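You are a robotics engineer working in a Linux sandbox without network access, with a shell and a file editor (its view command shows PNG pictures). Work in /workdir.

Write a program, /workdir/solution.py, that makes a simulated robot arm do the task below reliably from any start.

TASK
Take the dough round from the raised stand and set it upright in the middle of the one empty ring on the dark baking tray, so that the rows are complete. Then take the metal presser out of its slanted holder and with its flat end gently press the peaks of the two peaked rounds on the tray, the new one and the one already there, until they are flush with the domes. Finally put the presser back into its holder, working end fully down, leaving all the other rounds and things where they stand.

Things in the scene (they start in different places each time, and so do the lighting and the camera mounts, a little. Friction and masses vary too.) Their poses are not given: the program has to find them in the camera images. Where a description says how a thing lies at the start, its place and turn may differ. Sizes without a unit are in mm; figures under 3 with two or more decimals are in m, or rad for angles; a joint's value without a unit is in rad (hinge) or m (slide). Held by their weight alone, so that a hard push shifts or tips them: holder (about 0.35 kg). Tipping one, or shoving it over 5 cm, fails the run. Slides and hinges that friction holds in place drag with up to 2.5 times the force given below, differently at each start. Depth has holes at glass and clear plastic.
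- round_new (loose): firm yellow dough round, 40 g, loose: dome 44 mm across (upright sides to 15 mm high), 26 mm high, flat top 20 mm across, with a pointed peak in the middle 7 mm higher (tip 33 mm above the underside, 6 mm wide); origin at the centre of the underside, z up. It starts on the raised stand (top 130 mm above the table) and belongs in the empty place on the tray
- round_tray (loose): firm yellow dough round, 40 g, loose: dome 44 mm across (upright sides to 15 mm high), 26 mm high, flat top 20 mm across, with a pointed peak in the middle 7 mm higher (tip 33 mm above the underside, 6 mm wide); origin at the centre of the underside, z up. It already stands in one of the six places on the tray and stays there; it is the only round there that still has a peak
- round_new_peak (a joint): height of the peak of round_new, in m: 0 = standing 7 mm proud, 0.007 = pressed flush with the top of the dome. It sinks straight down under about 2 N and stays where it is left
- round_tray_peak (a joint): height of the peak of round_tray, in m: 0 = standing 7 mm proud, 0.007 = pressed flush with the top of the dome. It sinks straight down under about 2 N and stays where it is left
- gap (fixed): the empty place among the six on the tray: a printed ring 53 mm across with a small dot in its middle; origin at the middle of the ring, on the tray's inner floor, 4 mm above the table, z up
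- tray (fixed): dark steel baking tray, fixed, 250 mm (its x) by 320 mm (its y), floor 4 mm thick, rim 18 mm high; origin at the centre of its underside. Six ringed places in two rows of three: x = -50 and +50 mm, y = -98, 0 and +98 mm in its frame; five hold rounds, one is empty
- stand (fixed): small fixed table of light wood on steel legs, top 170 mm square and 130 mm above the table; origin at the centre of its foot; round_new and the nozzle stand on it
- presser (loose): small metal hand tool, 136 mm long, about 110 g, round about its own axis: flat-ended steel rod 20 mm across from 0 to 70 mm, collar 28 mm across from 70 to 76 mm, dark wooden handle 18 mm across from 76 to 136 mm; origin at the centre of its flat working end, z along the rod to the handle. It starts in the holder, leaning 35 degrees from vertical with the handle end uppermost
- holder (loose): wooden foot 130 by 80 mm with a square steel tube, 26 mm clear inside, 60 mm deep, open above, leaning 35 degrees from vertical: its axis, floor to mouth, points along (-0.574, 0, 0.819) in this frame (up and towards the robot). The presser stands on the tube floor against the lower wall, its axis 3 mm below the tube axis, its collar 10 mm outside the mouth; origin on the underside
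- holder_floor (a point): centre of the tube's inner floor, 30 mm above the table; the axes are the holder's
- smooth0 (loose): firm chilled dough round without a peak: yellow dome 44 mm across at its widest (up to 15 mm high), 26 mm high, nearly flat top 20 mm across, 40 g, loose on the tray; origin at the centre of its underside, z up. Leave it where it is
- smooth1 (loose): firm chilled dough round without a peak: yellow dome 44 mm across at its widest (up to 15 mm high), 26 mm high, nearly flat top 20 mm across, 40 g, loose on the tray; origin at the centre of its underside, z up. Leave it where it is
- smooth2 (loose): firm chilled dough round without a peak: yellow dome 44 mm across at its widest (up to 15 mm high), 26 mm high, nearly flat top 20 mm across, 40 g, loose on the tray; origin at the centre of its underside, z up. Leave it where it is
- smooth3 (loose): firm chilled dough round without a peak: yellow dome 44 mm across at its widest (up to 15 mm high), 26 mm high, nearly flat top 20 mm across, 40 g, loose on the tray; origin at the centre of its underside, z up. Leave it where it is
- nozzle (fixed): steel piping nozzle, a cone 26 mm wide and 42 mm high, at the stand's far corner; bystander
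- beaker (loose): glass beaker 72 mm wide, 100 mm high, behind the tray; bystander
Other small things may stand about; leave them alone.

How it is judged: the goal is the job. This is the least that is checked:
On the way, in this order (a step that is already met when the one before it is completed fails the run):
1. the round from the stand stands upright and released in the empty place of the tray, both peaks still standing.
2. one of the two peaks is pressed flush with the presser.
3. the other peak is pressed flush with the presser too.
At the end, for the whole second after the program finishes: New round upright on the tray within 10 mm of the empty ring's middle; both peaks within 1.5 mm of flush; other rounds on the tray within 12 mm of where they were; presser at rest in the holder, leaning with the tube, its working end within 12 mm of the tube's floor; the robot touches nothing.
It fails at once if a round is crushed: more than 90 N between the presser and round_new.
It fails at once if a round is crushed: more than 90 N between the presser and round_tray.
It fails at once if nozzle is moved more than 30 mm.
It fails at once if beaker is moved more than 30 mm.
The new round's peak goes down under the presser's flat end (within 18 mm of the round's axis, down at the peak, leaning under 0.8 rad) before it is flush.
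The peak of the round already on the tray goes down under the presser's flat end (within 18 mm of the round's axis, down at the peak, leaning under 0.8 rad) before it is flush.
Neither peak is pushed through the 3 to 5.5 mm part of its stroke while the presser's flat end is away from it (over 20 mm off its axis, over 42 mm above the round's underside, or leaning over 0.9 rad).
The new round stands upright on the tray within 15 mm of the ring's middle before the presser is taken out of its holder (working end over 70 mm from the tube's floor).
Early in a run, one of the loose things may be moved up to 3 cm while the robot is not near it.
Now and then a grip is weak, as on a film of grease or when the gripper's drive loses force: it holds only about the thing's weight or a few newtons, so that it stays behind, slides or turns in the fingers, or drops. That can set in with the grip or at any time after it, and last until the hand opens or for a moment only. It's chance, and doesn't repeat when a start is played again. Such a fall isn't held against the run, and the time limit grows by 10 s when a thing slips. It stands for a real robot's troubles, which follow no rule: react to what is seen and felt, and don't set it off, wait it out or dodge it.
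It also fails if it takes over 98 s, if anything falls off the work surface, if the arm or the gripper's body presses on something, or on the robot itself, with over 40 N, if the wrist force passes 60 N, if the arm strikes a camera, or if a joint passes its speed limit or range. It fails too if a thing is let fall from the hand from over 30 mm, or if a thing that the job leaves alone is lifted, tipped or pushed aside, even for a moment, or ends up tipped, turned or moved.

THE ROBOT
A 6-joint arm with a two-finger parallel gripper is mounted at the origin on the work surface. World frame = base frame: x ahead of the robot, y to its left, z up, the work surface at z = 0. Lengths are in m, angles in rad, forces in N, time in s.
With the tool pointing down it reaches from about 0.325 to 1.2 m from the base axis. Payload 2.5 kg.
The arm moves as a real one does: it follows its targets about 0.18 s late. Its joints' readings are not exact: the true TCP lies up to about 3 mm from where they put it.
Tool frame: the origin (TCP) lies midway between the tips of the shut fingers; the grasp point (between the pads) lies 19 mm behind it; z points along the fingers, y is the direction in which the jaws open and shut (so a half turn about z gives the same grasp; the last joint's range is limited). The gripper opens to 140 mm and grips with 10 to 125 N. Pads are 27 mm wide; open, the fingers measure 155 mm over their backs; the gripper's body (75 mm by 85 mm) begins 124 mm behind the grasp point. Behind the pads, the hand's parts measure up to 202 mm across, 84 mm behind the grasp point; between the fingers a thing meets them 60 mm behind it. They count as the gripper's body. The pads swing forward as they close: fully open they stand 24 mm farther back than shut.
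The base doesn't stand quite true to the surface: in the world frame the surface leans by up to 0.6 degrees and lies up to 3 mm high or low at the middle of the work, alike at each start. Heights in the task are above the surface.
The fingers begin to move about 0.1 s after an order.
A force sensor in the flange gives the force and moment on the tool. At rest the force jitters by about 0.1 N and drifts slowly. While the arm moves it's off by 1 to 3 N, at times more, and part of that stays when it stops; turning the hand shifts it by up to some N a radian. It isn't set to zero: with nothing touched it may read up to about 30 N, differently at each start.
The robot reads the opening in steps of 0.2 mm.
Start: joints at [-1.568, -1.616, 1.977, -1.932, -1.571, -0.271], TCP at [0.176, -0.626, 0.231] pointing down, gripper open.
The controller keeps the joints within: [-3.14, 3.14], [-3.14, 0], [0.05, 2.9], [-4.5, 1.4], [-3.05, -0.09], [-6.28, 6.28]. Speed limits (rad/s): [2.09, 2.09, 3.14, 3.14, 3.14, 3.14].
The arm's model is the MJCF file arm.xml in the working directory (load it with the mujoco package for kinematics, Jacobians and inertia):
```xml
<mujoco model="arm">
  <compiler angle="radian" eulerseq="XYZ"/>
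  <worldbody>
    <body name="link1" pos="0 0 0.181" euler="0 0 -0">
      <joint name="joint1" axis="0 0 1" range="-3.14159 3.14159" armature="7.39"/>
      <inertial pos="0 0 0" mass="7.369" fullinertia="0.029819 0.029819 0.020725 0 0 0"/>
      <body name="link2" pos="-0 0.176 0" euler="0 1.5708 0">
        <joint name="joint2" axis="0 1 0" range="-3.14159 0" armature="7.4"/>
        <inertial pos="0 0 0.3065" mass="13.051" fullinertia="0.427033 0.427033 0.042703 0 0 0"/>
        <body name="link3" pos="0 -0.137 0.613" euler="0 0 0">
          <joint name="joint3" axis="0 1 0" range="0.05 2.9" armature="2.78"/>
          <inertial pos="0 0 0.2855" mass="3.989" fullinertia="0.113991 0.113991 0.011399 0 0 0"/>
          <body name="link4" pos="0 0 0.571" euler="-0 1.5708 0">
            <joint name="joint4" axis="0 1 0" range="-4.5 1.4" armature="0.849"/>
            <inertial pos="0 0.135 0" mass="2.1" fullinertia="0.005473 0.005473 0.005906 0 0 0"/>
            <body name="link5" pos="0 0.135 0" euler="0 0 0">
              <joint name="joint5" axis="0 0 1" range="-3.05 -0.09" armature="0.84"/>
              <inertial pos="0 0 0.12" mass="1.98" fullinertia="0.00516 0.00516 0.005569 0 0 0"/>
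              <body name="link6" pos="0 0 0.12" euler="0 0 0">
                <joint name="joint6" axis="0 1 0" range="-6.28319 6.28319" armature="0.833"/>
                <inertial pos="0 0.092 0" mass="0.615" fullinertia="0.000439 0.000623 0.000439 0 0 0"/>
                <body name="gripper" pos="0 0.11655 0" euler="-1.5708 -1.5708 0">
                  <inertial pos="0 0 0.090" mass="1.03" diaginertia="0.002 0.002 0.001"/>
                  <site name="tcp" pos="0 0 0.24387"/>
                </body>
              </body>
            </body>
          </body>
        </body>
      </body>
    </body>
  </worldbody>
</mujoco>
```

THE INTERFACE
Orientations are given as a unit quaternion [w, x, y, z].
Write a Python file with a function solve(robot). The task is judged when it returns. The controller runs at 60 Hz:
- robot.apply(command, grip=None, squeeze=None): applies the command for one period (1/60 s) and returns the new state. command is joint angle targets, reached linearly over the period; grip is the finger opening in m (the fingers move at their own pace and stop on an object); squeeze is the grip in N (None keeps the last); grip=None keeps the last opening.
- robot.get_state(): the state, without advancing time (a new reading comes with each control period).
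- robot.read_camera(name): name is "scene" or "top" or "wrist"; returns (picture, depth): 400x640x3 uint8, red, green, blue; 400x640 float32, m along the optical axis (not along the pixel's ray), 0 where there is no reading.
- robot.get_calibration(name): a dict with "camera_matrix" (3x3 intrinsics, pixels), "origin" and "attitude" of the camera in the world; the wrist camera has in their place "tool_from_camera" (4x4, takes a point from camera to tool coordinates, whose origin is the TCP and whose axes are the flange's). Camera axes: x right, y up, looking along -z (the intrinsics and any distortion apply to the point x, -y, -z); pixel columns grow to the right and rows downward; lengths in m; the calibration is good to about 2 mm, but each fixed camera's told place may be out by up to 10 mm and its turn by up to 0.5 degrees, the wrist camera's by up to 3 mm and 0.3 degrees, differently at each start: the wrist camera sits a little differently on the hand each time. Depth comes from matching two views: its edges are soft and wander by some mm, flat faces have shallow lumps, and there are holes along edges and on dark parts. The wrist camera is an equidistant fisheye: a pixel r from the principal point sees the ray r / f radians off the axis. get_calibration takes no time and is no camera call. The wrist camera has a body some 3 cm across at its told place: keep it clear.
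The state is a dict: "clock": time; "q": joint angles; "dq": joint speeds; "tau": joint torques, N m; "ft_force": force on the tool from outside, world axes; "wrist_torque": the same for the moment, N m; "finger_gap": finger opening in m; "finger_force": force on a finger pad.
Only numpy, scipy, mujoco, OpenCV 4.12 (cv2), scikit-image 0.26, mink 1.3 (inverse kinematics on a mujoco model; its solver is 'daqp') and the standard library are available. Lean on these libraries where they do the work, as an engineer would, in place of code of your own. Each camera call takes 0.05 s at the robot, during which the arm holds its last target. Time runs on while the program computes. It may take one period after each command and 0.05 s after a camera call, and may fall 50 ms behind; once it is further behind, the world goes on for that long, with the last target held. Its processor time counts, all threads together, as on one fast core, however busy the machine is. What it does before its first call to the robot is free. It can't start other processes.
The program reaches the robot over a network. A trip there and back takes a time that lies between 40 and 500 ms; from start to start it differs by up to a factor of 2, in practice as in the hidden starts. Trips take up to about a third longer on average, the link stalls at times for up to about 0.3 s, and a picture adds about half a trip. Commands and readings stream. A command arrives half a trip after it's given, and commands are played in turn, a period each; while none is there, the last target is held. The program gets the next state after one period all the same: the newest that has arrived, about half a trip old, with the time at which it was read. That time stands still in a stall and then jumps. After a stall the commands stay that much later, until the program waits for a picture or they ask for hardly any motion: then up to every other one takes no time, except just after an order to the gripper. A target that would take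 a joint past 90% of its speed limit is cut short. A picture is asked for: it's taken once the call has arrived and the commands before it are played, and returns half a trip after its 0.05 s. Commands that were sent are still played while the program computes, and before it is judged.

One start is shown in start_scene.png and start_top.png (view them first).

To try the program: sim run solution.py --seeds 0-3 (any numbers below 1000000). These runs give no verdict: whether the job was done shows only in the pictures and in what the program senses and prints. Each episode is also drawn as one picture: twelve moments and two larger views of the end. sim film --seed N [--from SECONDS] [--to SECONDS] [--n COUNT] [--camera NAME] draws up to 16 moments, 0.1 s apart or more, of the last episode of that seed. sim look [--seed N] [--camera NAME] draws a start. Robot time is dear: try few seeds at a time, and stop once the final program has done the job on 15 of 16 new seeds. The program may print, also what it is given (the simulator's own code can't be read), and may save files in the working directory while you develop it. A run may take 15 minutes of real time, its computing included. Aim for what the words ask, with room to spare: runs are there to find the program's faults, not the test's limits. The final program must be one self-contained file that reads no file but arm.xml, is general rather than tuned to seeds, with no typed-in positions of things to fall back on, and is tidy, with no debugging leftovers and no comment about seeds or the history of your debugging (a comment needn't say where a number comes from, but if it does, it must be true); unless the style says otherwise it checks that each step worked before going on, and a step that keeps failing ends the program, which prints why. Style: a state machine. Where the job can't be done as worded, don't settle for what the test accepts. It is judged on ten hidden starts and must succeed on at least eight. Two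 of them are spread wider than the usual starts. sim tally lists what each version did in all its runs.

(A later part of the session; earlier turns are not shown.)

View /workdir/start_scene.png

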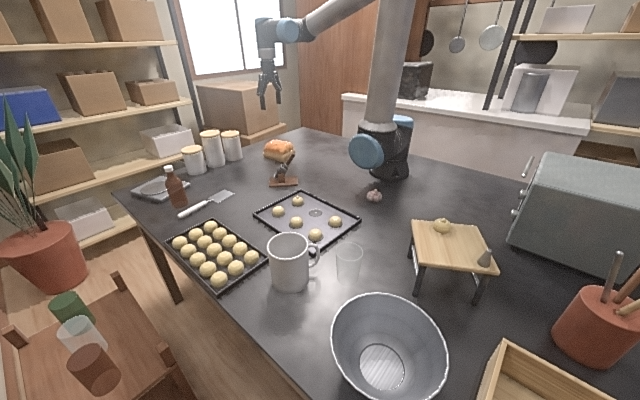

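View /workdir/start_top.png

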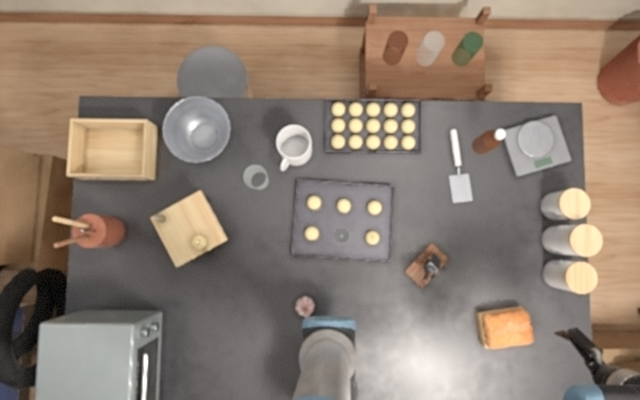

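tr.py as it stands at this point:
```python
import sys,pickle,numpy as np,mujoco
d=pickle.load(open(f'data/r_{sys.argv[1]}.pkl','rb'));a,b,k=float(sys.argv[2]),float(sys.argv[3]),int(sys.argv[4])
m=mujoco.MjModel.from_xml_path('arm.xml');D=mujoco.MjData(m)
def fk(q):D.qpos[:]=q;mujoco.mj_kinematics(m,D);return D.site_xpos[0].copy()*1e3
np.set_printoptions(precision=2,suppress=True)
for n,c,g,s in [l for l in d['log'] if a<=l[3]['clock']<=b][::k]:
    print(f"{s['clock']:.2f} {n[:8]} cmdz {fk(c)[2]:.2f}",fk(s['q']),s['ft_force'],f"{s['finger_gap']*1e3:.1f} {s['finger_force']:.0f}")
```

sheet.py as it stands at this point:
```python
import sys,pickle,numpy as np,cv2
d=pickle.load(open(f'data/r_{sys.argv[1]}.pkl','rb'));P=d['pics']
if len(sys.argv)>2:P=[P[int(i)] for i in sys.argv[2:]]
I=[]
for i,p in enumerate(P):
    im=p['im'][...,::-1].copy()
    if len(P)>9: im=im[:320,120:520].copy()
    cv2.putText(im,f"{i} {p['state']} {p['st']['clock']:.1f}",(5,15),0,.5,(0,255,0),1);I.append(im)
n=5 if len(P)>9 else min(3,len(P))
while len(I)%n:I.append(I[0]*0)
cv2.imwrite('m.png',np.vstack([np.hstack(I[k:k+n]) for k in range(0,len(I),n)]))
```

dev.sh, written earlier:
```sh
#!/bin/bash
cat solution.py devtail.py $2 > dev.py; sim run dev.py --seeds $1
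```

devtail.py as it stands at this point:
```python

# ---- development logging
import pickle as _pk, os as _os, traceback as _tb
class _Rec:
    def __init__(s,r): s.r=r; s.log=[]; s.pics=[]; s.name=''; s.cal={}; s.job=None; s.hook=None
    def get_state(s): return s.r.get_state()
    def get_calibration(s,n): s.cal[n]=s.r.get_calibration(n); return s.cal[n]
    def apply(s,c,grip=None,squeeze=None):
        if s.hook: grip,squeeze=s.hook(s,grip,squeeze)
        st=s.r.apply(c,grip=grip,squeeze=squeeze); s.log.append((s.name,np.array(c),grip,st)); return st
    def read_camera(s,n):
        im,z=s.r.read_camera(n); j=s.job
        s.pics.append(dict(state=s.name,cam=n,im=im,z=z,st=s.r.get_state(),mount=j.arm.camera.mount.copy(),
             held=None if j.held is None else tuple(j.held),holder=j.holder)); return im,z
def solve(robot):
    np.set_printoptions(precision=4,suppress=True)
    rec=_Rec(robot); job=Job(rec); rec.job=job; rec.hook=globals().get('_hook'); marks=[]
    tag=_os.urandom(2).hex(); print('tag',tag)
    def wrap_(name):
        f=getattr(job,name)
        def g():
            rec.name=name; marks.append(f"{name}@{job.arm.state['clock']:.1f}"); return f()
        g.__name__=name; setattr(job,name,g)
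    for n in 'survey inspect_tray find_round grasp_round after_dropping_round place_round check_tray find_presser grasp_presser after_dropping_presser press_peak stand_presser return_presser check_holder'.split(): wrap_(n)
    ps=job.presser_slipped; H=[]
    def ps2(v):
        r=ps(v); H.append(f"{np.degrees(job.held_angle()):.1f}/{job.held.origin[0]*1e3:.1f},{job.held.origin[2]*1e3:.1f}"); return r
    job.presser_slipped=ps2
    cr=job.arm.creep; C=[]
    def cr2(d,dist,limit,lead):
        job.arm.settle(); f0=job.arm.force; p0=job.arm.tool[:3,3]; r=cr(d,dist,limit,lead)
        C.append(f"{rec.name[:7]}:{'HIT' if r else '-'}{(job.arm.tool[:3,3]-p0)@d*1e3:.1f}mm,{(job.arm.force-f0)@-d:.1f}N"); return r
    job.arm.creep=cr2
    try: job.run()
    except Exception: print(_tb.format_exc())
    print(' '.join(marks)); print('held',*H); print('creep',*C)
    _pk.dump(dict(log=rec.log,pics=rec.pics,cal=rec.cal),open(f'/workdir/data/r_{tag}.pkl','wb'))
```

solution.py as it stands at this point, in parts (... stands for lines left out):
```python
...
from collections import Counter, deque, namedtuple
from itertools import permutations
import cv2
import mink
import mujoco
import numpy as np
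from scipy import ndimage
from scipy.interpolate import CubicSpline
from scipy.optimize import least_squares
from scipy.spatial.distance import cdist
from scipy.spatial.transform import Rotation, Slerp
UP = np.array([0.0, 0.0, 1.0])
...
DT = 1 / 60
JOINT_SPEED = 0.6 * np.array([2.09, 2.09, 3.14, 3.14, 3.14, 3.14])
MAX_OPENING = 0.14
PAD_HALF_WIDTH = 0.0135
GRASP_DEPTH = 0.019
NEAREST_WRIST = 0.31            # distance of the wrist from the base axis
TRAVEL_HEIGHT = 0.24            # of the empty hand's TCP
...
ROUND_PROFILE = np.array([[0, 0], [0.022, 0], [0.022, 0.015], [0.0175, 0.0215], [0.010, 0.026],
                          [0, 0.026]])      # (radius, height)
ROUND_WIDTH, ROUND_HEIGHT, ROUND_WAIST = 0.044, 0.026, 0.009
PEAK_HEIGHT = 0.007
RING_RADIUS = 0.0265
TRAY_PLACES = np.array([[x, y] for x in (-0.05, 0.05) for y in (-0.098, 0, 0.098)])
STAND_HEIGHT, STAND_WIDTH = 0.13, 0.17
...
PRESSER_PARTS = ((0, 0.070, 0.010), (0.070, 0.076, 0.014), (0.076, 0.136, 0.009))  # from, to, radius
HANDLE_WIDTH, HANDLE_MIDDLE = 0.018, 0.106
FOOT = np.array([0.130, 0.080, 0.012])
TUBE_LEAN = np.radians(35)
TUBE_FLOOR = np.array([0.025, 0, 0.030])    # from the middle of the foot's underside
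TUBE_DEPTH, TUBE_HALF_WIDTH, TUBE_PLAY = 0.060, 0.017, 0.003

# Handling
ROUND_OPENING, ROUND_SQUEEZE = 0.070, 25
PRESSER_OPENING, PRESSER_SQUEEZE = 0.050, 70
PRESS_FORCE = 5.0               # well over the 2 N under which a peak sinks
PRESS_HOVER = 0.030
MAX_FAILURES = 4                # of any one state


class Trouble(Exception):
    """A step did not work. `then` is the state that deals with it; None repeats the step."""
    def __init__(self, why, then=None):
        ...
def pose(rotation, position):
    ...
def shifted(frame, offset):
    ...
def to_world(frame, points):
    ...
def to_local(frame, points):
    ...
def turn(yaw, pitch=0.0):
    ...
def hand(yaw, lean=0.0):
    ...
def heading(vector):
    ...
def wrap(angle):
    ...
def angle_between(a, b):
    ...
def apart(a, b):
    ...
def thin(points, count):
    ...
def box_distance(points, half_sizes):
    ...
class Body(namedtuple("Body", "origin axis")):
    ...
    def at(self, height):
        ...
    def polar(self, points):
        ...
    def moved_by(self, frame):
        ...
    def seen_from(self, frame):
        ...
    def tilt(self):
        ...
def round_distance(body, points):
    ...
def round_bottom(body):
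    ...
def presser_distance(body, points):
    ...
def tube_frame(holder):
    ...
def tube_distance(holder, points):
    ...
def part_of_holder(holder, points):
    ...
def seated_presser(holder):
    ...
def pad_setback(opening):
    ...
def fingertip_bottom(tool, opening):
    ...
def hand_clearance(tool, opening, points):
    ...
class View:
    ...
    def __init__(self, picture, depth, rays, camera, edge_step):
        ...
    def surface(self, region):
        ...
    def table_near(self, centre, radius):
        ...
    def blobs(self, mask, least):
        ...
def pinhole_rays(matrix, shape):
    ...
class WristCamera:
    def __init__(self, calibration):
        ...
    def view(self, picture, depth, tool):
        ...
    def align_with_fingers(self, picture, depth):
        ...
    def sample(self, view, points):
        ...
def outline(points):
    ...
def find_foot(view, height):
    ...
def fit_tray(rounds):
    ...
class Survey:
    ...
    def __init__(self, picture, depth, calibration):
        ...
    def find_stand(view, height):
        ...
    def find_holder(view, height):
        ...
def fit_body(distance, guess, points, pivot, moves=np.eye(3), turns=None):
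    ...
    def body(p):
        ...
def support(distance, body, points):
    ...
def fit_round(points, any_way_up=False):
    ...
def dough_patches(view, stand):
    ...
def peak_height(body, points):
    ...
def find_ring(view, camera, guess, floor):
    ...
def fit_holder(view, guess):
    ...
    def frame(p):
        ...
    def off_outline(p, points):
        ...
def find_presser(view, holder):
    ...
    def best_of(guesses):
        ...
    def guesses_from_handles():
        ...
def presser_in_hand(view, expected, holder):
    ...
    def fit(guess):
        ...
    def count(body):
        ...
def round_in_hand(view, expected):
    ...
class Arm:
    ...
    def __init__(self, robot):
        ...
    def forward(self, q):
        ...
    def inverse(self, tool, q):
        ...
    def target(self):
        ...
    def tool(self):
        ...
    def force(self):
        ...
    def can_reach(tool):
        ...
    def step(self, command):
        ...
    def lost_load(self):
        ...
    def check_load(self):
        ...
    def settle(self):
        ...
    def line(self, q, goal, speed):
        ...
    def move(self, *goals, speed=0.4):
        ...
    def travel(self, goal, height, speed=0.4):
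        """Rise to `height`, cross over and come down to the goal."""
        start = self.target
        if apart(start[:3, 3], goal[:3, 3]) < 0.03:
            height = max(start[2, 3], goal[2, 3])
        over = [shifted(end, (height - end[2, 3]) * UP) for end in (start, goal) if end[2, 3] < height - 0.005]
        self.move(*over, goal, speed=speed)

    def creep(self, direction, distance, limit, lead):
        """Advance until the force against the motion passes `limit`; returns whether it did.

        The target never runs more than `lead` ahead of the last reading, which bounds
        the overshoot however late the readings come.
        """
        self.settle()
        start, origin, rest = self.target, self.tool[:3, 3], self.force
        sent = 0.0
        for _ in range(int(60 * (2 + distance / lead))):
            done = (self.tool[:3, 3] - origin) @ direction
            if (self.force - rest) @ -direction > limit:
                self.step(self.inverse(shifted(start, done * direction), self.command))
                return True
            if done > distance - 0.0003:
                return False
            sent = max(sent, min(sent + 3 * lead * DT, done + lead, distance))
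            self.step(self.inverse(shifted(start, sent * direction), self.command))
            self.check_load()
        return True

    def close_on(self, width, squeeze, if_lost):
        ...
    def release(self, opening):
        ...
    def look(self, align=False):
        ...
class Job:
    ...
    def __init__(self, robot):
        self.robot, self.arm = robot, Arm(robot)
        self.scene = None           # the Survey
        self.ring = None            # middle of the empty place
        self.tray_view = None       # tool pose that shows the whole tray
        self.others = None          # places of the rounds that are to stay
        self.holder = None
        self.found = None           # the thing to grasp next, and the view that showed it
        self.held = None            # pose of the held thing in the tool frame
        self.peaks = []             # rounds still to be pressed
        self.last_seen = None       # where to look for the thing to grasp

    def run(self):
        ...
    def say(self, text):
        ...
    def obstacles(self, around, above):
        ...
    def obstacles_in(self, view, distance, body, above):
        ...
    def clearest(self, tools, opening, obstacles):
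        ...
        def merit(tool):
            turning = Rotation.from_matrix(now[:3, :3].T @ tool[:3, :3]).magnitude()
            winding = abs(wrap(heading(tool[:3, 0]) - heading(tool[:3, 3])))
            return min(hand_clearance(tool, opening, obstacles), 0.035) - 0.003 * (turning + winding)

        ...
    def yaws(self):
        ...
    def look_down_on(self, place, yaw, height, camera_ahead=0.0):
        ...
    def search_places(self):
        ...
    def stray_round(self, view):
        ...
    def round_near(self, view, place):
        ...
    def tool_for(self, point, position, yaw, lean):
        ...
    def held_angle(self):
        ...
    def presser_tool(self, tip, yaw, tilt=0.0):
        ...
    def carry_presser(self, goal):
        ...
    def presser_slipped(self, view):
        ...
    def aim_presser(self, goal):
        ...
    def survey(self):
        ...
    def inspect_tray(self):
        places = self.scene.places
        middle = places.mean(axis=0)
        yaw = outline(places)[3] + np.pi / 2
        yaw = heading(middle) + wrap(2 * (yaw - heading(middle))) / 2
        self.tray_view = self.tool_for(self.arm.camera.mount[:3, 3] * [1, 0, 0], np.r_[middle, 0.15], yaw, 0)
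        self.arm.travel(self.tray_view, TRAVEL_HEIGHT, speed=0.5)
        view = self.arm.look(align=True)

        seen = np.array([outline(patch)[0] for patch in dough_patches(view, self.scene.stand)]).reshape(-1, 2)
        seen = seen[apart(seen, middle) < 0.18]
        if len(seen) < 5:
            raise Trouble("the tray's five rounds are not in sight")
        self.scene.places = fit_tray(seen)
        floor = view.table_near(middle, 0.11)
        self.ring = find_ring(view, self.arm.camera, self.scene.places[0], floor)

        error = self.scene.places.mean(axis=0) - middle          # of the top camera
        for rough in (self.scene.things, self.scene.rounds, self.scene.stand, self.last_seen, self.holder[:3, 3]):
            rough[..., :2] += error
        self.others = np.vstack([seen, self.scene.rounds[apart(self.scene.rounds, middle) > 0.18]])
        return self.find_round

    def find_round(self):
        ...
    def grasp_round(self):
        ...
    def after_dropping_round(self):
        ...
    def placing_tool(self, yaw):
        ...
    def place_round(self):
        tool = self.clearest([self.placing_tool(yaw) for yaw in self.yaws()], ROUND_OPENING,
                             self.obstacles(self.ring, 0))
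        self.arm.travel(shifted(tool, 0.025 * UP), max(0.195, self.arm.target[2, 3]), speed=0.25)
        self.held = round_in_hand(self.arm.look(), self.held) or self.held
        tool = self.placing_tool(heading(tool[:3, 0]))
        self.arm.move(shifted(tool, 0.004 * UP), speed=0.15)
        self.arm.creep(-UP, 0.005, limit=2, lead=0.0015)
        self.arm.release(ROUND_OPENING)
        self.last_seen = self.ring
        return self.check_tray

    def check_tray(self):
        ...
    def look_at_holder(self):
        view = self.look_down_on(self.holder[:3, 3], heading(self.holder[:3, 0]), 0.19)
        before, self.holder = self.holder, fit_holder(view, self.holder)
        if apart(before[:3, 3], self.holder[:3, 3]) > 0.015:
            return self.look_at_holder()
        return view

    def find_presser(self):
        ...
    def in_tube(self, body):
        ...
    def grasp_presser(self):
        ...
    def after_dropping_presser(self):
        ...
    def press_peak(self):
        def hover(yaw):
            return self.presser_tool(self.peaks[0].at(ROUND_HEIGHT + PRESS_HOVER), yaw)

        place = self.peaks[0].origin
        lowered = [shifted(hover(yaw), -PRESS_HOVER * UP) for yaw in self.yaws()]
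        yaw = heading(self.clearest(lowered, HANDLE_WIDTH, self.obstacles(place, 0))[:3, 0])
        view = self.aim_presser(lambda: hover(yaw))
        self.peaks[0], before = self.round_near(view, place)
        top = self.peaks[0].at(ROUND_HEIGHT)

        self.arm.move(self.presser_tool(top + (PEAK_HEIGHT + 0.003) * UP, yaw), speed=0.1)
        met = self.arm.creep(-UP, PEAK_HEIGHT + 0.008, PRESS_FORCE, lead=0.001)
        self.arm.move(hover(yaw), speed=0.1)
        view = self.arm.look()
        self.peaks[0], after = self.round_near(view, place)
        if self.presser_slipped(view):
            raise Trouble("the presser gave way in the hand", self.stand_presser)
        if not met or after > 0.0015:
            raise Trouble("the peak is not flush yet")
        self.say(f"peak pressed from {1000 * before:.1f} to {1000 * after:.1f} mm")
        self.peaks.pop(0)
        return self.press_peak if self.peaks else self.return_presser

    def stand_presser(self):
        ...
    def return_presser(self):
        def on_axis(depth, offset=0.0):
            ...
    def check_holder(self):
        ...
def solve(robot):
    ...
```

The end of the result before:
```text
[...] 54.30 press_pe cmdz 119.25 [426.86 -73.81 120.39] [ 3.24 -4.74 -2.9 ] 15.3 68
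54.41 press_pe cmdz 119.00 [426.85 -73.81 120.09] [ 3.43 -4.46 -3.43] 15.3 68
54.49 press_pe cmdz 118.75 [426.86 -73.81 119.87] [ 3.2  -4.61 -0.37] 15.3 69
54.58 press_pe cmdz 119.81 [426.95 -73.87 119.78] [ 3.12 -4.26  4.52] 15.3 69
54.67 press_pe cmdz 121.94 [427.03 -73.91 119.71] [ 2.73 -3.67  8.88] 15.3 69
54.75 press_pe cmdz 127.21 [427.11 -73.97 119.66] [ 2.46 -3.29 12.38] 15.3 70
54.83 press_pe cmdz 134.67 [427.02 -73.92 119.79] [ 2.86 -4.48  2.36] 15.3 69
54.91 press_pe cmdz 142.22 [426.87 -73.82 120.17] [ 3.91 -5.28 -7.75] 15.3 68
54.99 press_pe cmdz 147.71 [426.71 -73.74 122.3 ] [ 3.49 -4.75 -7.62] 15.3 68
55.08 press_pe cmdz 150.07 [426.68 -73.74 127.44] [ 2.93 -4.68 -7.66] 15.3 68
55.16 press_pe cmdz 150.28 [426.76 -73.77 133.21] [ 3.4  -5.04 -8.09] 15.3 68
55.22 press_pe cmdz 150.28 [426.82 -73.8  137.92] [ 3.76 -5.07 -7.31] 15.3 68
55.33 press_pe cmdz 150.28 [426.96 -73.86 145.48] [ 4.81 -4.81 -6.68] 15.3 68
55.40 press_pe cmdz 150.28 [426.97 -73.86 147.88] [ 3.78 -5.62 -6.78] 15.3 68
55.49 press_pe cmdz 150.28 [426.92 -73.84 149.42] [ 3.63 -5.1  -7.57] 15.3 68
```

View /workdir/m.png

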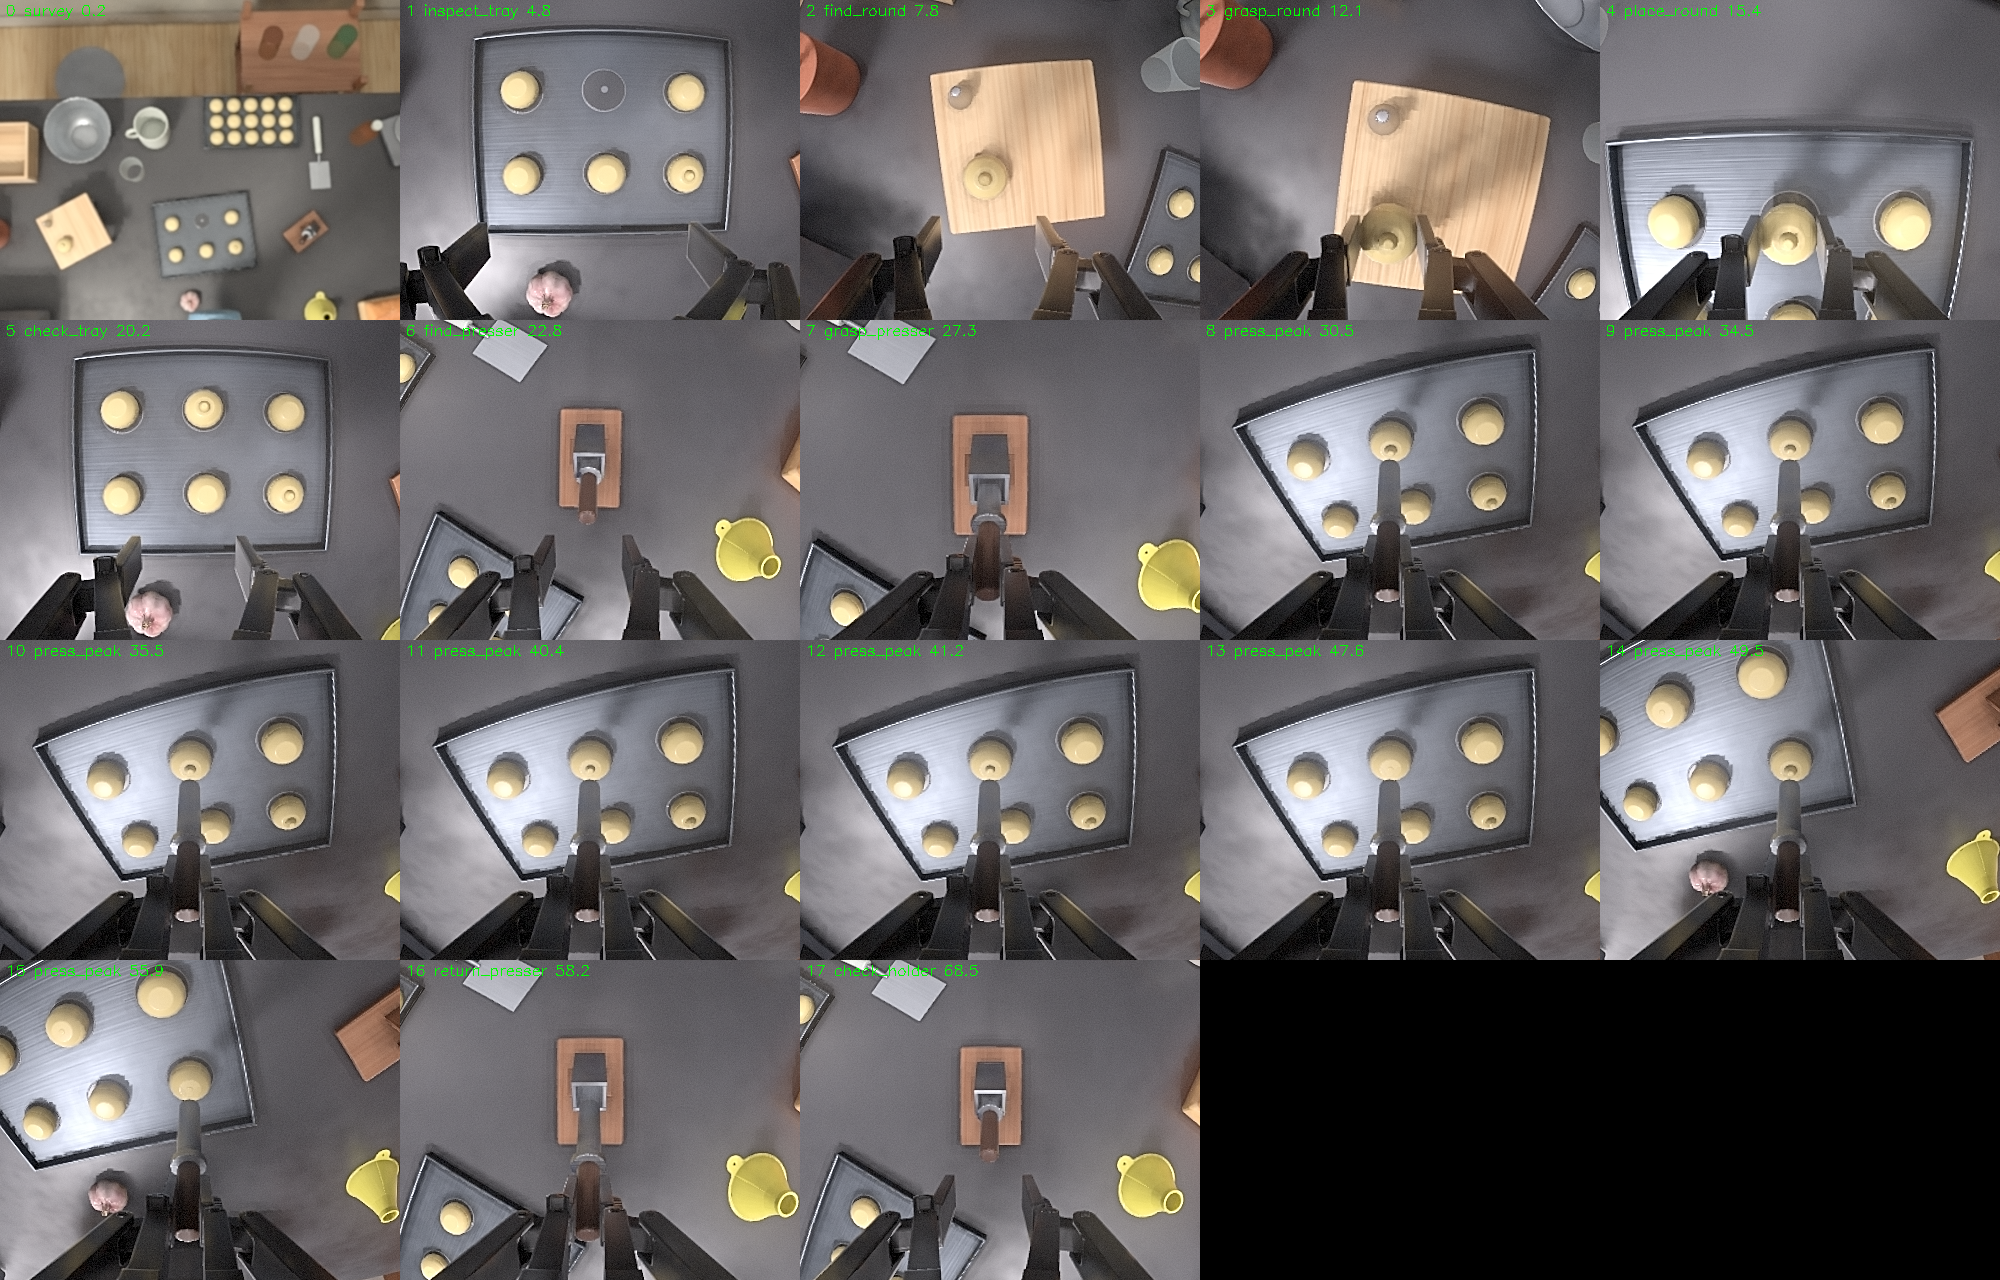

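```bash
cd /workdir; python - <<'E'
s=open('solution.py').read()
def rep(a,b):
    global s
    assert s.count(a)==1,a
    s=s.replace(a,b)
rep("PRESS_FORCE = 5.0               # well over the 2 N under which a peak sinks","PRESS_FORCE = 7.5               # a peak may drag with up to 5 N")
rep("def creep(self, direction, distance, limit, lead):","def creep(self, direction, distance, limit, lead, free=0.0):")
rep('''        the overshoot however late the readings come.
''','''        the overshoot however late the readings come. It goes faster over the first `free`
        of the way, where nothing hard is expected.
''')
rep("            sent = max(sent, min(sent + 3 * lead * DT, done + lead, distance))","""            ahead = max(lead, 0.5 * (free - done))
            sent = max(sent, min(sent + 3 * ahead * DT, done + ahead, distance))""")
rep("PRESS_FORCE, lead=0.001)","PRESS_FORCE, lead=0.0007, free=PEAK_HEIGHT + 0.003)")
rep("after > 0.0015","after > 0.002")
rep('''        view = self.look_down_on(self.holder[:3, 3], heading(self.holder[:3, 0]), 0.19)
        before, self.holder = self.holder, fit_holder(view, self.holder)
        if apart(before[:3, 3], self.holder[:3, 3]) > 0.015:
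            return self.look_at_holder()
        return view''','''        for _ in range(2):          # a second time if the holder was not where it was expected
            view = self.look_down_on(self.holder[:3, 3], heading(self.holder[:3, 0]), 0.19)
            before, self.holder = self.holder, fit_holder(view, self.holder)
            if apart(before[:3, 3], self.holder[:3, 3]) < 0.015:
                break
        return view''')
rep('''        self.others = np.vstack(''','''        near_ring = view.points[view.solid & view.beyond_hand & (apart(view.points, self.ring) < 0.12)]
        self.around_ring = thin(near_ring[near_ring[:, 2] > self.ring[2] + 0.008], 400)
        self.others = np.vstack(''')
rep('''        self.tray_view = None ''','''        self.around_ring = None     # points of the rounds and the rim next to it
        self.tray_view = None ''')
rep("                             self.obstacles(self.ring, 0))","                             np.vstack([self.obstacles(self.ring, 0), self.around_ring]))")
rep("obstacles), 0.035)","obstacles), 0.03)")
open('solution.py','w').write(s)
E
sed -i 's/def cr2(d,dist,limit,lead):/def cr2(d,dist,limit,lead,free=0.):/; s/r=cr(d,dist,limit,lead)/r=cr(d,dist,limit,lead,free)/' devtail.py; ./dev.sh 2-5
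```

```text
seed 2: ran (64.11 s, 0.7 s of it while the program computed)
  peaks (forces smoothed over 0.04 s; joint_speed as a share of its limit): {'wrist_N': 16.23, 'joint_speed': 0.58}
  printed:
    tag 8a26
     21.8 s  round set 1.6 mm from the ring's middle
     40.6 s  peak pressed from 7.5 to 1.3 mm
     47.7 s  peak pressed from 6.9 to 1.0 mm
     62.5 s  presser back, 0.1 mm above the tube's floor
     62.5 s  done
    survey@0.0 inspect_tray@0.0 find_round@5.0 grasp_round@7.5 place_round@12.3 check_tray@18.9 find_presser@21.8 grasp_presser@25.5 press_peak@31.1 press_peak@40.6 return_presser@47.7 check_holder@59.9
    held 34.7/60.5,68.7 34.6/60.5,68.8 34.7/60.7,68.7 34.7/60.6,68.5 34.7/60.6,68.6 34.7/60.5,68.6
    creep grasp_r:-7.8mm,-0.1N place_r:HIT4.3mm,3.4N grasp_p:-5.7mm,0.4N press_p:HIT10.7mm,8.3N press_p:HIT10.3mm,8.4N return_:-11.7mm,0.1N return_:-48.8mm,-0.4N return_:-3.7mm,-0.1N
seed 3: ran (50.87 s, 0.77 s of it while the program computed)
  peaks (forces smoothed over 0.04 s; joint_speed as a share of its limit): {'wrist_N': 17.76, 'joint_speed': 0.56}
  printed:
    tag 4630
     18.2 s  round set 1.7 mm from the ring's middle
     31.9 s  peak pressed from 7.1 to 0.5 mm
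     37.5 s  peak pressed from 7.4 to 0.5 mm
     49.3 s  presser back, 0.7 mm above the tube's floor
     49.3 s  done
    survey@0.0 inspect_tray@0.0 find_round@3.8 grasp_round@6.3 place_round@10.3 check_tray@16.1 find_presser@18.2 grasp_presser@20.4 press_peak@25.3 press_peak@31.9 return_presser@37.5 check_holder@46.9
    held 34.6/60.3,67.7 34.6/60.4,68.0 34.5/60.4,68.0 34.6/60.4,68.0 34.5/60.4,68.0 34.5/60.2,67.9
    creep grasp_r:-7.7mm,0.3N place_r:HIT4.0mm,3.4N grasp_p:-5.7mm,-0.0N press_p:HIT9.8mm,8.5N press_p:HIT9.5mm,8.3N return_:-11.7mm,-0.1N return_:-48.7mm,0.2N return_:HIT3.2mm,3.7N
seed 4: ran (37.42 s, 0.74 s of it while the program computed)
  peaks (forces smoothed over 0.04 s; joint_speed as a share of its limit): {'wrist_N': 46.92, 'joint_speed': 0.56}
  printed:
    tag 8d95
     19.2 s  round set 1.2 mm from the ring's middle
     34.3 s  press_peak: the top of a round is hidden
     34.8 s  press_peak: the top of a round is hidden
     35.4 s  press_peak: the top of a round is hidden
     36.0 s  press_peak: the top of a round is hidden
     36.0 s  giving up: press_peak failed 4 times
    survey@0.0 inspect_tray@0.0 find_round@4.5 grasp_round@7.1 place_round@11.1 check_tray@16.8 find_presser@19.2 grasp_presser@21.8 press_peak@26.8 press_peak@34.3 press_peak@34.8 press_peak@35.4
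    held 34.5/60.2,68.3 34.6/60.5,68.3 34.6/60.5,68.3 34.6/60.5,68.4 34.6/60.6,68.3
    creep grasp_r:-7.8mm,0.4N place_r:HIT4.1mm,7.4N grasp_p:-5.7mm,-0.3N press_p:HIT10.3mm,9.1N
seed 5: ran (58.08 s, 0.62 s of it while the program computed)
  peaks (forces smoothed over 0.04 s; joint_speed as a share of its limit): {'wrist_N': 59.6, 'joint_speed': 0.56}
  printed:
    tag acf7
     20.3 s  round set 0.7 mm from the ring's middle
     35.8 s  peak pressed from 7.0 to 0.2 mm
     42.7 s  peak pressed from 7.6 to 0.4 mm
     56.5 s  presser back, 0.8 mm above the tube's floor
     56.5 s  done
    survey@0.0 inspect_tray@0.0 find_round@4.3 grasp_round@7.1 place_round@12.2 check_tray@18.3 find_presser@20.3 grasp_presser@22.9 press_peak@28.4 press_peak@35.8 return_presser@42.7 check_holder@53.6
    held 34.8/60.6,67.7 34.8/60.6,67.8 34.8/60.6,67.8 34.7/60.6,67.9 34.9/60.9,67.8 34.8/60.6,67.8
    creep grasp_r:-7.8mm,0.1N place_r:HIT2.9mm,4.8N grasp_p:-5.7mm,-0.0N press_p:HIT9.6mm,7.8N press_p:HIT9.4mm,8.0N return_:-11.7mm,-0.0N return_:-48.7mm,-0.2N return_:HIT3.2mm,2.9N
seed 2 drawn, picture: /workdir/pics/film_9_2.png
seed 3 drawn, picture: /workdir/pics/film_9_3.png
seed 4 drawn, picture: /workdir/pics/film_9_4.png
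seed 5 drawn, picture: /workdir/pics/film_9_5.png
4 run
```

```bash
cd /workdir; cat > pk.py <<'E'
import sys,pickle,numpy as np,itertools
for t in sys.argv[1:]:
    d=pickle.load(open(f'data/r_{t}.pkl','rb'));L=d['log']
    from scipy.ndimage import median_filter
    F=np.array([l[3]['ft_force'] for l in L]);E=np.linalg.norm(F-median_filter(F,(181,1)),axis=1)
    o=[]
    for n,g in itertools.groupby(range(len(L)),lambda i:L[i][0]):
        g=list(g);i=g[np.argmax(E[g])];o.append(f"{n}:{E[i]:.0f}N@{L[i][3]['clock']:.1f}")
    print(t,*o)
E
python pk.py 8a26 4630 8d95 acf7;python tr.py acf7 16.3 18.6 4; python sheet.py 8d95 4 8 9
```

View /workdir/m.png

```text
8a26 inspect_tray:4N@3.9 find_round:4N@5.9 grasp_round:15N@10.7 place_round:15N@18.6 check_tray:4N@19.6 find_presser:4N@24.0 grasp_presser:12N@28.8 press_peak:15N@46.4 return_presser:4N@48.7 check_holder:3N@61.2
4630 inspect_tray:4N@1.6 find_round:3N@4.8 grasp_round:5N@9.0 place_round:19N@15.9 check_tray:5N@16.9 find_presser:4N@19.5 grasp_presser:9N@23.2 press_peak:13N@30.7 return_presser:6N@46.6 check_holder:4N@48.0
8d95 inspect_tray:5N@3.6 find_round:4N@5.7 grasp_round:32N@9.8 place_round:51N@16.6 check_tray:4N@17.7 find_presser:4N@20.1 grasp_presser:7N@24.7 press_peak:14N@32.9
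acf7 inspect_tray:5N@3.3 find_round:5N@4.9 grasp_round:40N@10.6 place_round:65N@18.1 check_tray:3N@19.0 find_presser:6N@21.4 grasp_presser:12N@26.0 press_peak:15N@34.5 return_presser:5N@43.7 check_holder:3N@55.6
16.31 place_ro cmdz 3.91 [505.55 -78.46  18.4 ] [  1.12 -12.84  -1.8 ] 42.1 25
16.39 place_ro cmdz 3.91 [505.74 -78.52  12.71] [  1.23 -12.61  -2.69] 42.1 25
16.43 place_ro cmdz 3.91 [505.76 -78.53  10.53] [  1.49 -12.86  -2.81] 42.1 25
16.49 place_ro cmdz 3.91 [505.78 -78.51   7.29] [  1.06 -12.17  -2.46] 42.1 25
16.60 place_ro cmdz 3.91 [505.87 -78.56   4.84] [  1.27 -12.39  -2.8 ] 42.1 25
16.66 place_ro cmdz 3.91 [505.94 -78.58   4.36] [  0.63 -12.47  -2.07] 42.1 25
16.73 place_ro cmdz 3.91 [505.97 -78.58   4.09] [  1.06 -12.43  -2.19] 42.1 25
16.79 place_ro cmdz 3.76 [505.99 -78.6    3.97] [  1.18 -12.4   -1.55] 42.1 25
16.83 place_ro cmdz 3.46 [506.02 -78.6    3.94] [  0.9  -12.24  -2.11] 42.1 25
16.92 place_ro cmdz 3.16 [506.01 -78.6    3.9 ] [  0.5  -12.39  -2.19] 42.1 25
16.99 place_ro cmdz 2.86 [506.01 -78.62   3.88] [  0.79 -12.42  -2.18] 42.1 25
17.04 place_ro cmdz 2.56 [506.02 -78.61   3.88] [  0.58 -12.55  -2.  ] 42.1 25
17.10 place_ro cmdz 2.26 [506.03 -78.61   3.87] [  0.67 -12.68  -1.94] 42.1 25
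17.19 place_ro cmdz 2.13 [506.04 -78.62   3.71] [  0.99 -12.37  -2.21] 42.1 25
17.26 place_ro cmdz 1.92 [506.03 -78.62   3.47] [  1.07 -12.26  -1.8 ] 42.1 25
17.32 place_ro cmdz 1.68 [506.04 -78.63   3.22] [  0.76 -12.24  -1.82] 42.1 25
17.39 place_ro cmdz 1.39 [506.03 -78.62   2.93] [  0.42 -12.1   -1.81] 42.1 25
17.47 place_ro cmdz 1.10 [506.03 -78.62   2.62] [  0.53 -12.33  -2.57] 42.1 25
17.52 place_ro cmdz 0.81 [506.03 -78.61   2.43] [  1.05 -12.37  -2.34] 42.1 25
17.58 place_ro cmdz 0.64 [506.03 -78.62   2.2 ] [  0.83 -12.34  -2.22] 42.1 25
17.65 place_ro cmdz 0.40 [506.02 -78.61   1.94] [  0.2  -12.38  -2.52] 42.1 25
17.71 place_ro cmdz 0.17 [506.03 -78.61   1.74] [  0.81 -12.42  -2.76] 42.1 25
17.77 place_ro cmdz -0.09 [506.02 -78.61   1.45] [  0.94 -12.23  -2.68] 42.1 25
17.86 place_ro cmdz -0.37 [506.09 -78.63   1.18] [ -3.24 -11.06   6.85] 42.1 30
17.93 place_ro cmdz 1.06 [506.15 -78.63   1.07] [-9.06 -9.   19.81] 42.1 37
18.00 place_ro cmdz 1.06 [506.21 -78.66   1.  ] [-14.63  -6.36  31.01] 42.1 43
18.07 place_ro cmdz 1.06 [506.25 -78.66   0.94] [-19.94  -4.26  42.84] 42.1 48
18.12 place_ro cmdz 1.06 [506.29 -78.69   0.9 ] [-25.39  -2.02  53.85] 42.1 54
18.20 place_ro cmdz 1.06 [506.24 -78.65   1.02] [-15.28  -6.59  30.66] 42.1 42
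18.25 place_ro cmdz 1.06 [506.18 -78.67   0.93] [  0.85 -12.53  -2.44] 52.1 0
18.33 place_ro cmdz 1.06 [506.11 -78.65   0.95] [  0.57 -12.42  -2.16] 69.3 0
18.38 check_tr cmdz 2.33 [506.08 -78.62   0.99] [  0.86 -12.58  -2.27] 70.0 0
18.45 check_tr cmdz 9.64 [506.07 -78.63   1.02] [  0.57 -12.42  -2.02] 70.0 0
18.48 check_tr cmdz 25.21 [506.07 -78.64   1.04] [  0.91 -12.69  -1.99] 70.0 0
18.54 check_tr cmdz 48.07 [506.05 -78.63   1.05] [  0.77 -12.51  -2.25] 70.0 0
```

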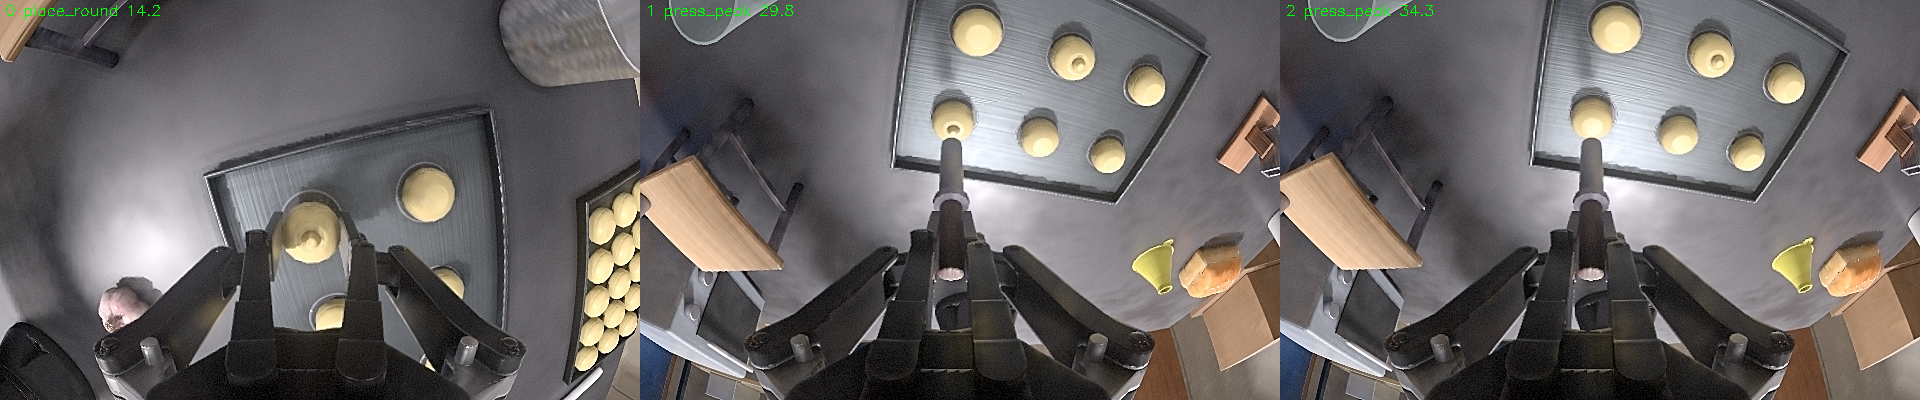

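```bash
cd /workdir; python tr.py acf7 9.6 11.7 4; echo; python tr.py 8a26 28 29.8 4; cat > t1.py <<'E'
import pickle,sys,numpy as np
from solution import *
np.set_printoptions(precision=4,suppress=True)
m=mujoco.MjModel.from_xml_path('arm.xml');D=mujoco.MjData(m)
def fk(q):D.qpos[:]=q;mujoco.mj_kinematics(m,D);return pose(D.site_xmat[0].reshape(3,3),D.site_xpos[0])
def load(t):
    d=pickle.load(open(f'data/r_{t}.pkl','rb'));c=WristCamera(d['cal']['wrist'])
    def view(i):
        p=d['pics'][i];c.mount=p['mount'] if i>1 else d['pics'][2]['mount'];return c.view(p['im'],p['z'],fk(p['st']['q']))
    return d,c,view
if __name__=='__main__':
  for t in '0626 8a26 4630 8d95 acf7'.split():
    d,c,view=load(t);print(t,(d['pics'][2]['mount']-d['cal']['wrist']['tool_from_camera'])[:3,3]*1e3)
    h=Body(*d['pics'][3]['held']);print(h,round_in_hand(view(3),h),round_in_hand(view(4),h),sep='\n')
    v=view(1);P=v.in_tool[v.solid];k=(abs(P[:,1])<.01)&(abs(P[:,0])<.015)&(P[:,2]<-.1);print('palm',np.percentile(P[k,2],[50,90]),k.sum())
E
python t1.py
```

```text
9.60 grasp_ro cmdz 127.93 [504.84 313.03 131.31] [  1.42 -12.46  -1.49] 70.0 0
9.68 grasp_ro cmdz 127.42 [504.86 313.02 130.98] [  1.08 -12.27  -1.53] 70.0 0
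9.75 grasp_ro cmdz 127.42 [504.88 313.05 130.65] [  0.88 -12.27  -1.97] 70.0 0
9.78 grasp_ro cmdz 127.42 [504.88 313.04 130.49] [  1.39 -12.39  -1.77] 70.0 0
9.85 grasp_ro cmdz 127.42 [504.88 313.04 130.05] [  1.12 -12.03  -1.34] 70.0 0
9.95 grasp_ro cmdz 127.42 [504.89 313.04 129.12] [  1.1  -12.05  -1.76] 70.0 0
10.02 grasp_ro cmdz 127.42 [504.87 313.05 128.4 ] [  1.09 -11.91  -1.79] 70.0 0
10.07 grasp_ro cmdz 127.42 [504.86 313.03 127.95] [  0.99 -12.51  -1.82] 70.0 0
10.15 grasp_ro cmdz 127.42 [504.84 313.02 127.63] [  1.29 -11.79  -2.03] 70.0 0
10.22 grasp_ro cmdz 127.42 [504.86 313.03 127.53] [  1.35 -12.19  -1.86] 70.0 0
10.28 grasp_ro cmdz 127.42 [504.87 313.03 127.47] [  1.35 -12.32  -2.07] 70.0 0
10.33 grasp_ro cmdz 127.42 [504.85 313.03 127.44] [  1.32 -12.06  -2.21] 70.0 0
10.37 grasp_ro cmdz 127.42 [504.87 313.03 127.44] [  1.53 -12.07  -2.43] 70.0 0
10.48 grasp_ro cmdz 127.42 [504.87 313.04 127.43] [  1.16 -12.17  -2.21] 70.0 0
10.54 grasp_ro cmdz 127.42 [504.87 313.04 127.43] [  1.29 -11.73  -1.85] 64.1 0
10.62 grasp_ro cmdz 127.42 [505.42 312.77 128.26] [-11.26 -23.56  34.33] 46.1 19
10.68 grasp_ro cmdz 127.42 [505.87 312.95 128.78] [ -5.72 -18.93  21.14] 42.2 30
10.73 grasp_ro cmdz 127.42 [505.88 312.94 128.78] [ -5.44 -18.67  22.03] 42.2 31
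10.80 grasp_ro cmdz 127.48 [505.86 312.95 128.77] [ -5.52 -18.84  21.75] 42.2 31
10.88 grasp_ro cmdz 128.65 [505.88 312.94 128.78] [ -5.53 -18.41  21.46] 42.2 31
10.94 grasp_ro cmdz 131.83 [505.88 312.94 128.79] [ -5.43 -19.07  21.28] 42.2 31
11.02 grasp_ro cmdz 136.53 [505.88 312.94 128.77] [ -5.87 -18.75  21.46] 42.2 31
11.07 grasp_ro cmdz 141.50 [505.87 312.94 128.77] [ -5.47 -18.57  21.79] 42.2 31
11.15 grasp_ro cmdz 145.32 [505.87 312.93 128.81] [ -4.49 -18.42  19.07] 42.2 30
11.20 grasp_ro cmdz 147.17 [505.75 312.9  128.92] [  0.22 -16.79   9.35] 42.2 27
11.25 grasp_ro cmdz 147.42 [505.44 312.97 129.26] [  0.9  -11.59  -2.92] 42.1 25
11.35 grasp_ro cmdz 147.42 [504.73 312.98 132.32] [  1.41 -11.93  -3.1 ] 42.1 25
11.39 grasp_ro cmdz 147.42 [504.74 312.98 134.65] [  0.94 -11.49  -2.97] 42.1 25
11.47 grasp_ro cmdz 147.42 [504.86 313.02 139.77] [ -0.02 -11.61  -1.99] 42.1 25
11.53 grasp_ro cmdz 147.42 [504.94 313.06 142.84] [  1.13 -12.2   -1.86] 42.1 25
11.60 grasp_ro cmdz 147.42 [504.99 313.07 145.17] [  0.67 -11.18  -2.05] 42.1 25
11.62 grasp_ro cmdz 147.42 [505.   313.08 145.56] [  1.56 -11.48  -1.67] 42.1 25

28.00 grasp_pr cmdz 91.32 [ 351.11 -437.1    93.42] [ -0.04  -1.96 -13.21] 50.0 0
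28.04 grasp_pr cmdz 91.32 [ 351.11 -437.09   93.06] [ -0.18  -2.63 -13.17] 50.0 0
28.10 grasp_pr cmdz 91.32 [ 351.09 -437.1    92.64] [ -0.39  -2.15 -12.59] 50.0 0
28.18 grasp_pr cmdz 91.32 [ 351.1  -437.11   92.11] [ -0.05  -2.19 -13.28] 50.0 0
28.26 grasp_pr cmdz 91.32 [ 351.1  -437.08   91.64] [ -0.26  -2.17 -12.89] 50.0 0
28.32 grasp_pr cmdz 91.32 [ 351.1  -437.1    91.48] [ -0.43  -2.24 -12.86] 50.0 0
28.36 grasp_pr cmdz 91.32 [ 351.11 -437.1    91.43] [ -0.52  -2.12 -13.12] 50.0 0
28.42 grasp_pr cmdz 91.32 [ 351.1  -437.08   91.35] [ -0.23  -2.14 -12.78] 50.0 0
28.53 grasp_pr cmdz 91.32 [ 351.11 -437.09   91.32] [ -0.24  -2.26 -12.94] 50.0 0
28.60 grasp_pr cmdz 91.32 [ 351.1  -437.11   91.33] [ -0.44  -2.17 -12.7 ] 50.0 0
28.66 grasp_pr cmdz 91.32 [ 351.11 -437.12   91.33] [ -0.1   -2.5  -12.97] 50.0 0
28.73 grasp_pr cmdz 91.32 [ 351.11 -437.11   91.33] [ -0.28  -2.13 -12.72] 38.0 0
28.80 grasp_pr cmdz 91.32 [ 351.11 -437.11   91.32] [ -0.25  -2.42 -12.96] 19.4 0
28.87 grasp_pr cmdz 91.32 [ 351.16 -437.27   91.52] [-0.42 -1.16 -9.64] 15.3 68
28.93 grasp_pr cmdz 91.32 [ 351.16 -437.26   91.51] [-0.98 -1.23 -9.67] 15.3 68
29.00 grasp_pr cmdz 91.32 [ 351.15 -437.25   91.5 ] [-0.98 -1.53 -9.64] 15.3 68
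29.05 grasp_pr cmdz 91.76 [ 351.17 -437.26   91.52] [-0.81 -1.25 -9.31] 15.3 68
29.13 grasp_pr cmdz 93.44 [ 351.17 -437.26   91.52] [-1.11 -1.26 -9.19] 15.3 68
29.18 grasp_pr cmdz 96.51 [ 351.17 -437.26   91.51] [-0.9  -1.19 -9.43] 15.3 68
29.26 grasp_pr cmdz 100.59 [ 351.16 -437.25   91.49] [-1.17 -0.96 -9.29] 15.3 68
29.32 grasp_pr cmdz 104.96 [ 351.15 -437.25   91.52] [ -0.01  -1.73 -11.26] 15.3 68
29.39 grasp_pr cmdz 108.80 [ 350.96 -437.1    91.7 ] [  0.73  -2.74 -14.11] 15.3 68
29.46 grasp_pr cmdz 111.48 [ 350.38 -436.77   92.56] [  0.97  -2.65 -14.27] 15.3 68
29.48 grasp_pr cmdz 112.74 [ 350.03 -436.61   93.16] [  0.91  -2.88 -14.15] 15.3 68
29.59 grasp_pr cmdz 112.94 [ 347.85 -435.76   96.91] [  0.21  -2.75 -14.39] 15.3 68
29.67 grasp_pr cmdz 112.94 [ 345.72 -434.99  100.73] [ -0.63  -2.57 -14.41] 15.3 68
29.70 grasp_pr cmdz 112.94 [ 344.73 -434.65  102.62] [ -0.33  -1.74 -14.38] 15.3 68
29.78 grasp_pr cmdz 112.94 [ 342.39 -433.85  107.  ] [ -0.82  -1.93 -14.65] 15.3 68
0626 [-0.582   0.6052  0.    ]
Body(origin=array([0.    , 0.    , 0.0016]), axis=array([-0., -0., -1.]))
Body(origin=array([-0.0009,  0.    ,  0.0014]), axis=array([ 0.513 , -0.    , -0.8584]))
Body(origin=array([0.0004, 0.    , 0.0019]), axis=array([-0.0214, -0.    , -0.9998]))
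palm [-0.1585 -0.1485] 3447
8a26 [ 0.4752 -1.8534  0.    ]
Body(origin=array([0.    , 0.    , 0.0016]), axis=array([-0., -0., -1.]))
Body(origin=array([-0.0011,  0.    ,  0.0016]), axis=array([ 0.5034, -0.    , -0.8641]))
Body(origin=array([0.0002, 0.    , 0.0021]), axis=array([-0.0097, -0.    , -1.    ]))
palm [-0.1576 -0.1477] 3401
4630 [-1.5997 -1.3367  0.    ]
Body(origin=array([0.    , 0.    , 0.0016]), axis=array([-0., -0., -1.]))
Body(origin=array([-0.0012, -0.    ,  0.0006]), axis=array([ 0.5043, -0.    , -0.8636]))
Body(origin=array([ 0.0002, -0.    ,  0.0013]), axis=array([ 0.0084, -0.    , -1.    ]))
palm [-0.159  -0.1493] 3813
8d95 [-2.3641 -1.5915  0.    ]
Body(origin=array([0.    , 0.    , 0.0016]), axis=array([-0., -0., -1.]))
Body(origin=array([-0.0015, -0.    ,  0.0022]), axis=array([ 0.4839, -0.    , -0.8751]))
Body(origin=array([-0.0002,  0.    ,  0.0026]), axis=array([ 0.0021, -0.    , -1.    ]))
palm [-0.1584 -0.1461] 4248
acf7 [-3.3571 -1.9038  0.    ]
Body(origin=array([ 0.    , -0.    ,  0.0016]), axis=array([-0.,  0., -1.]))
Body(origin=array([-0.0022,  0.    ,  0.0017]), axis=array([ 0.4376,  0.    , -0.8992]))
Body(origin=array([-0.0009,  0.    ,  0.0021]), axis=array([-0.0094,  0.    , -1.    ]))
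palm [-0.1605 -0.1473] 4320
```

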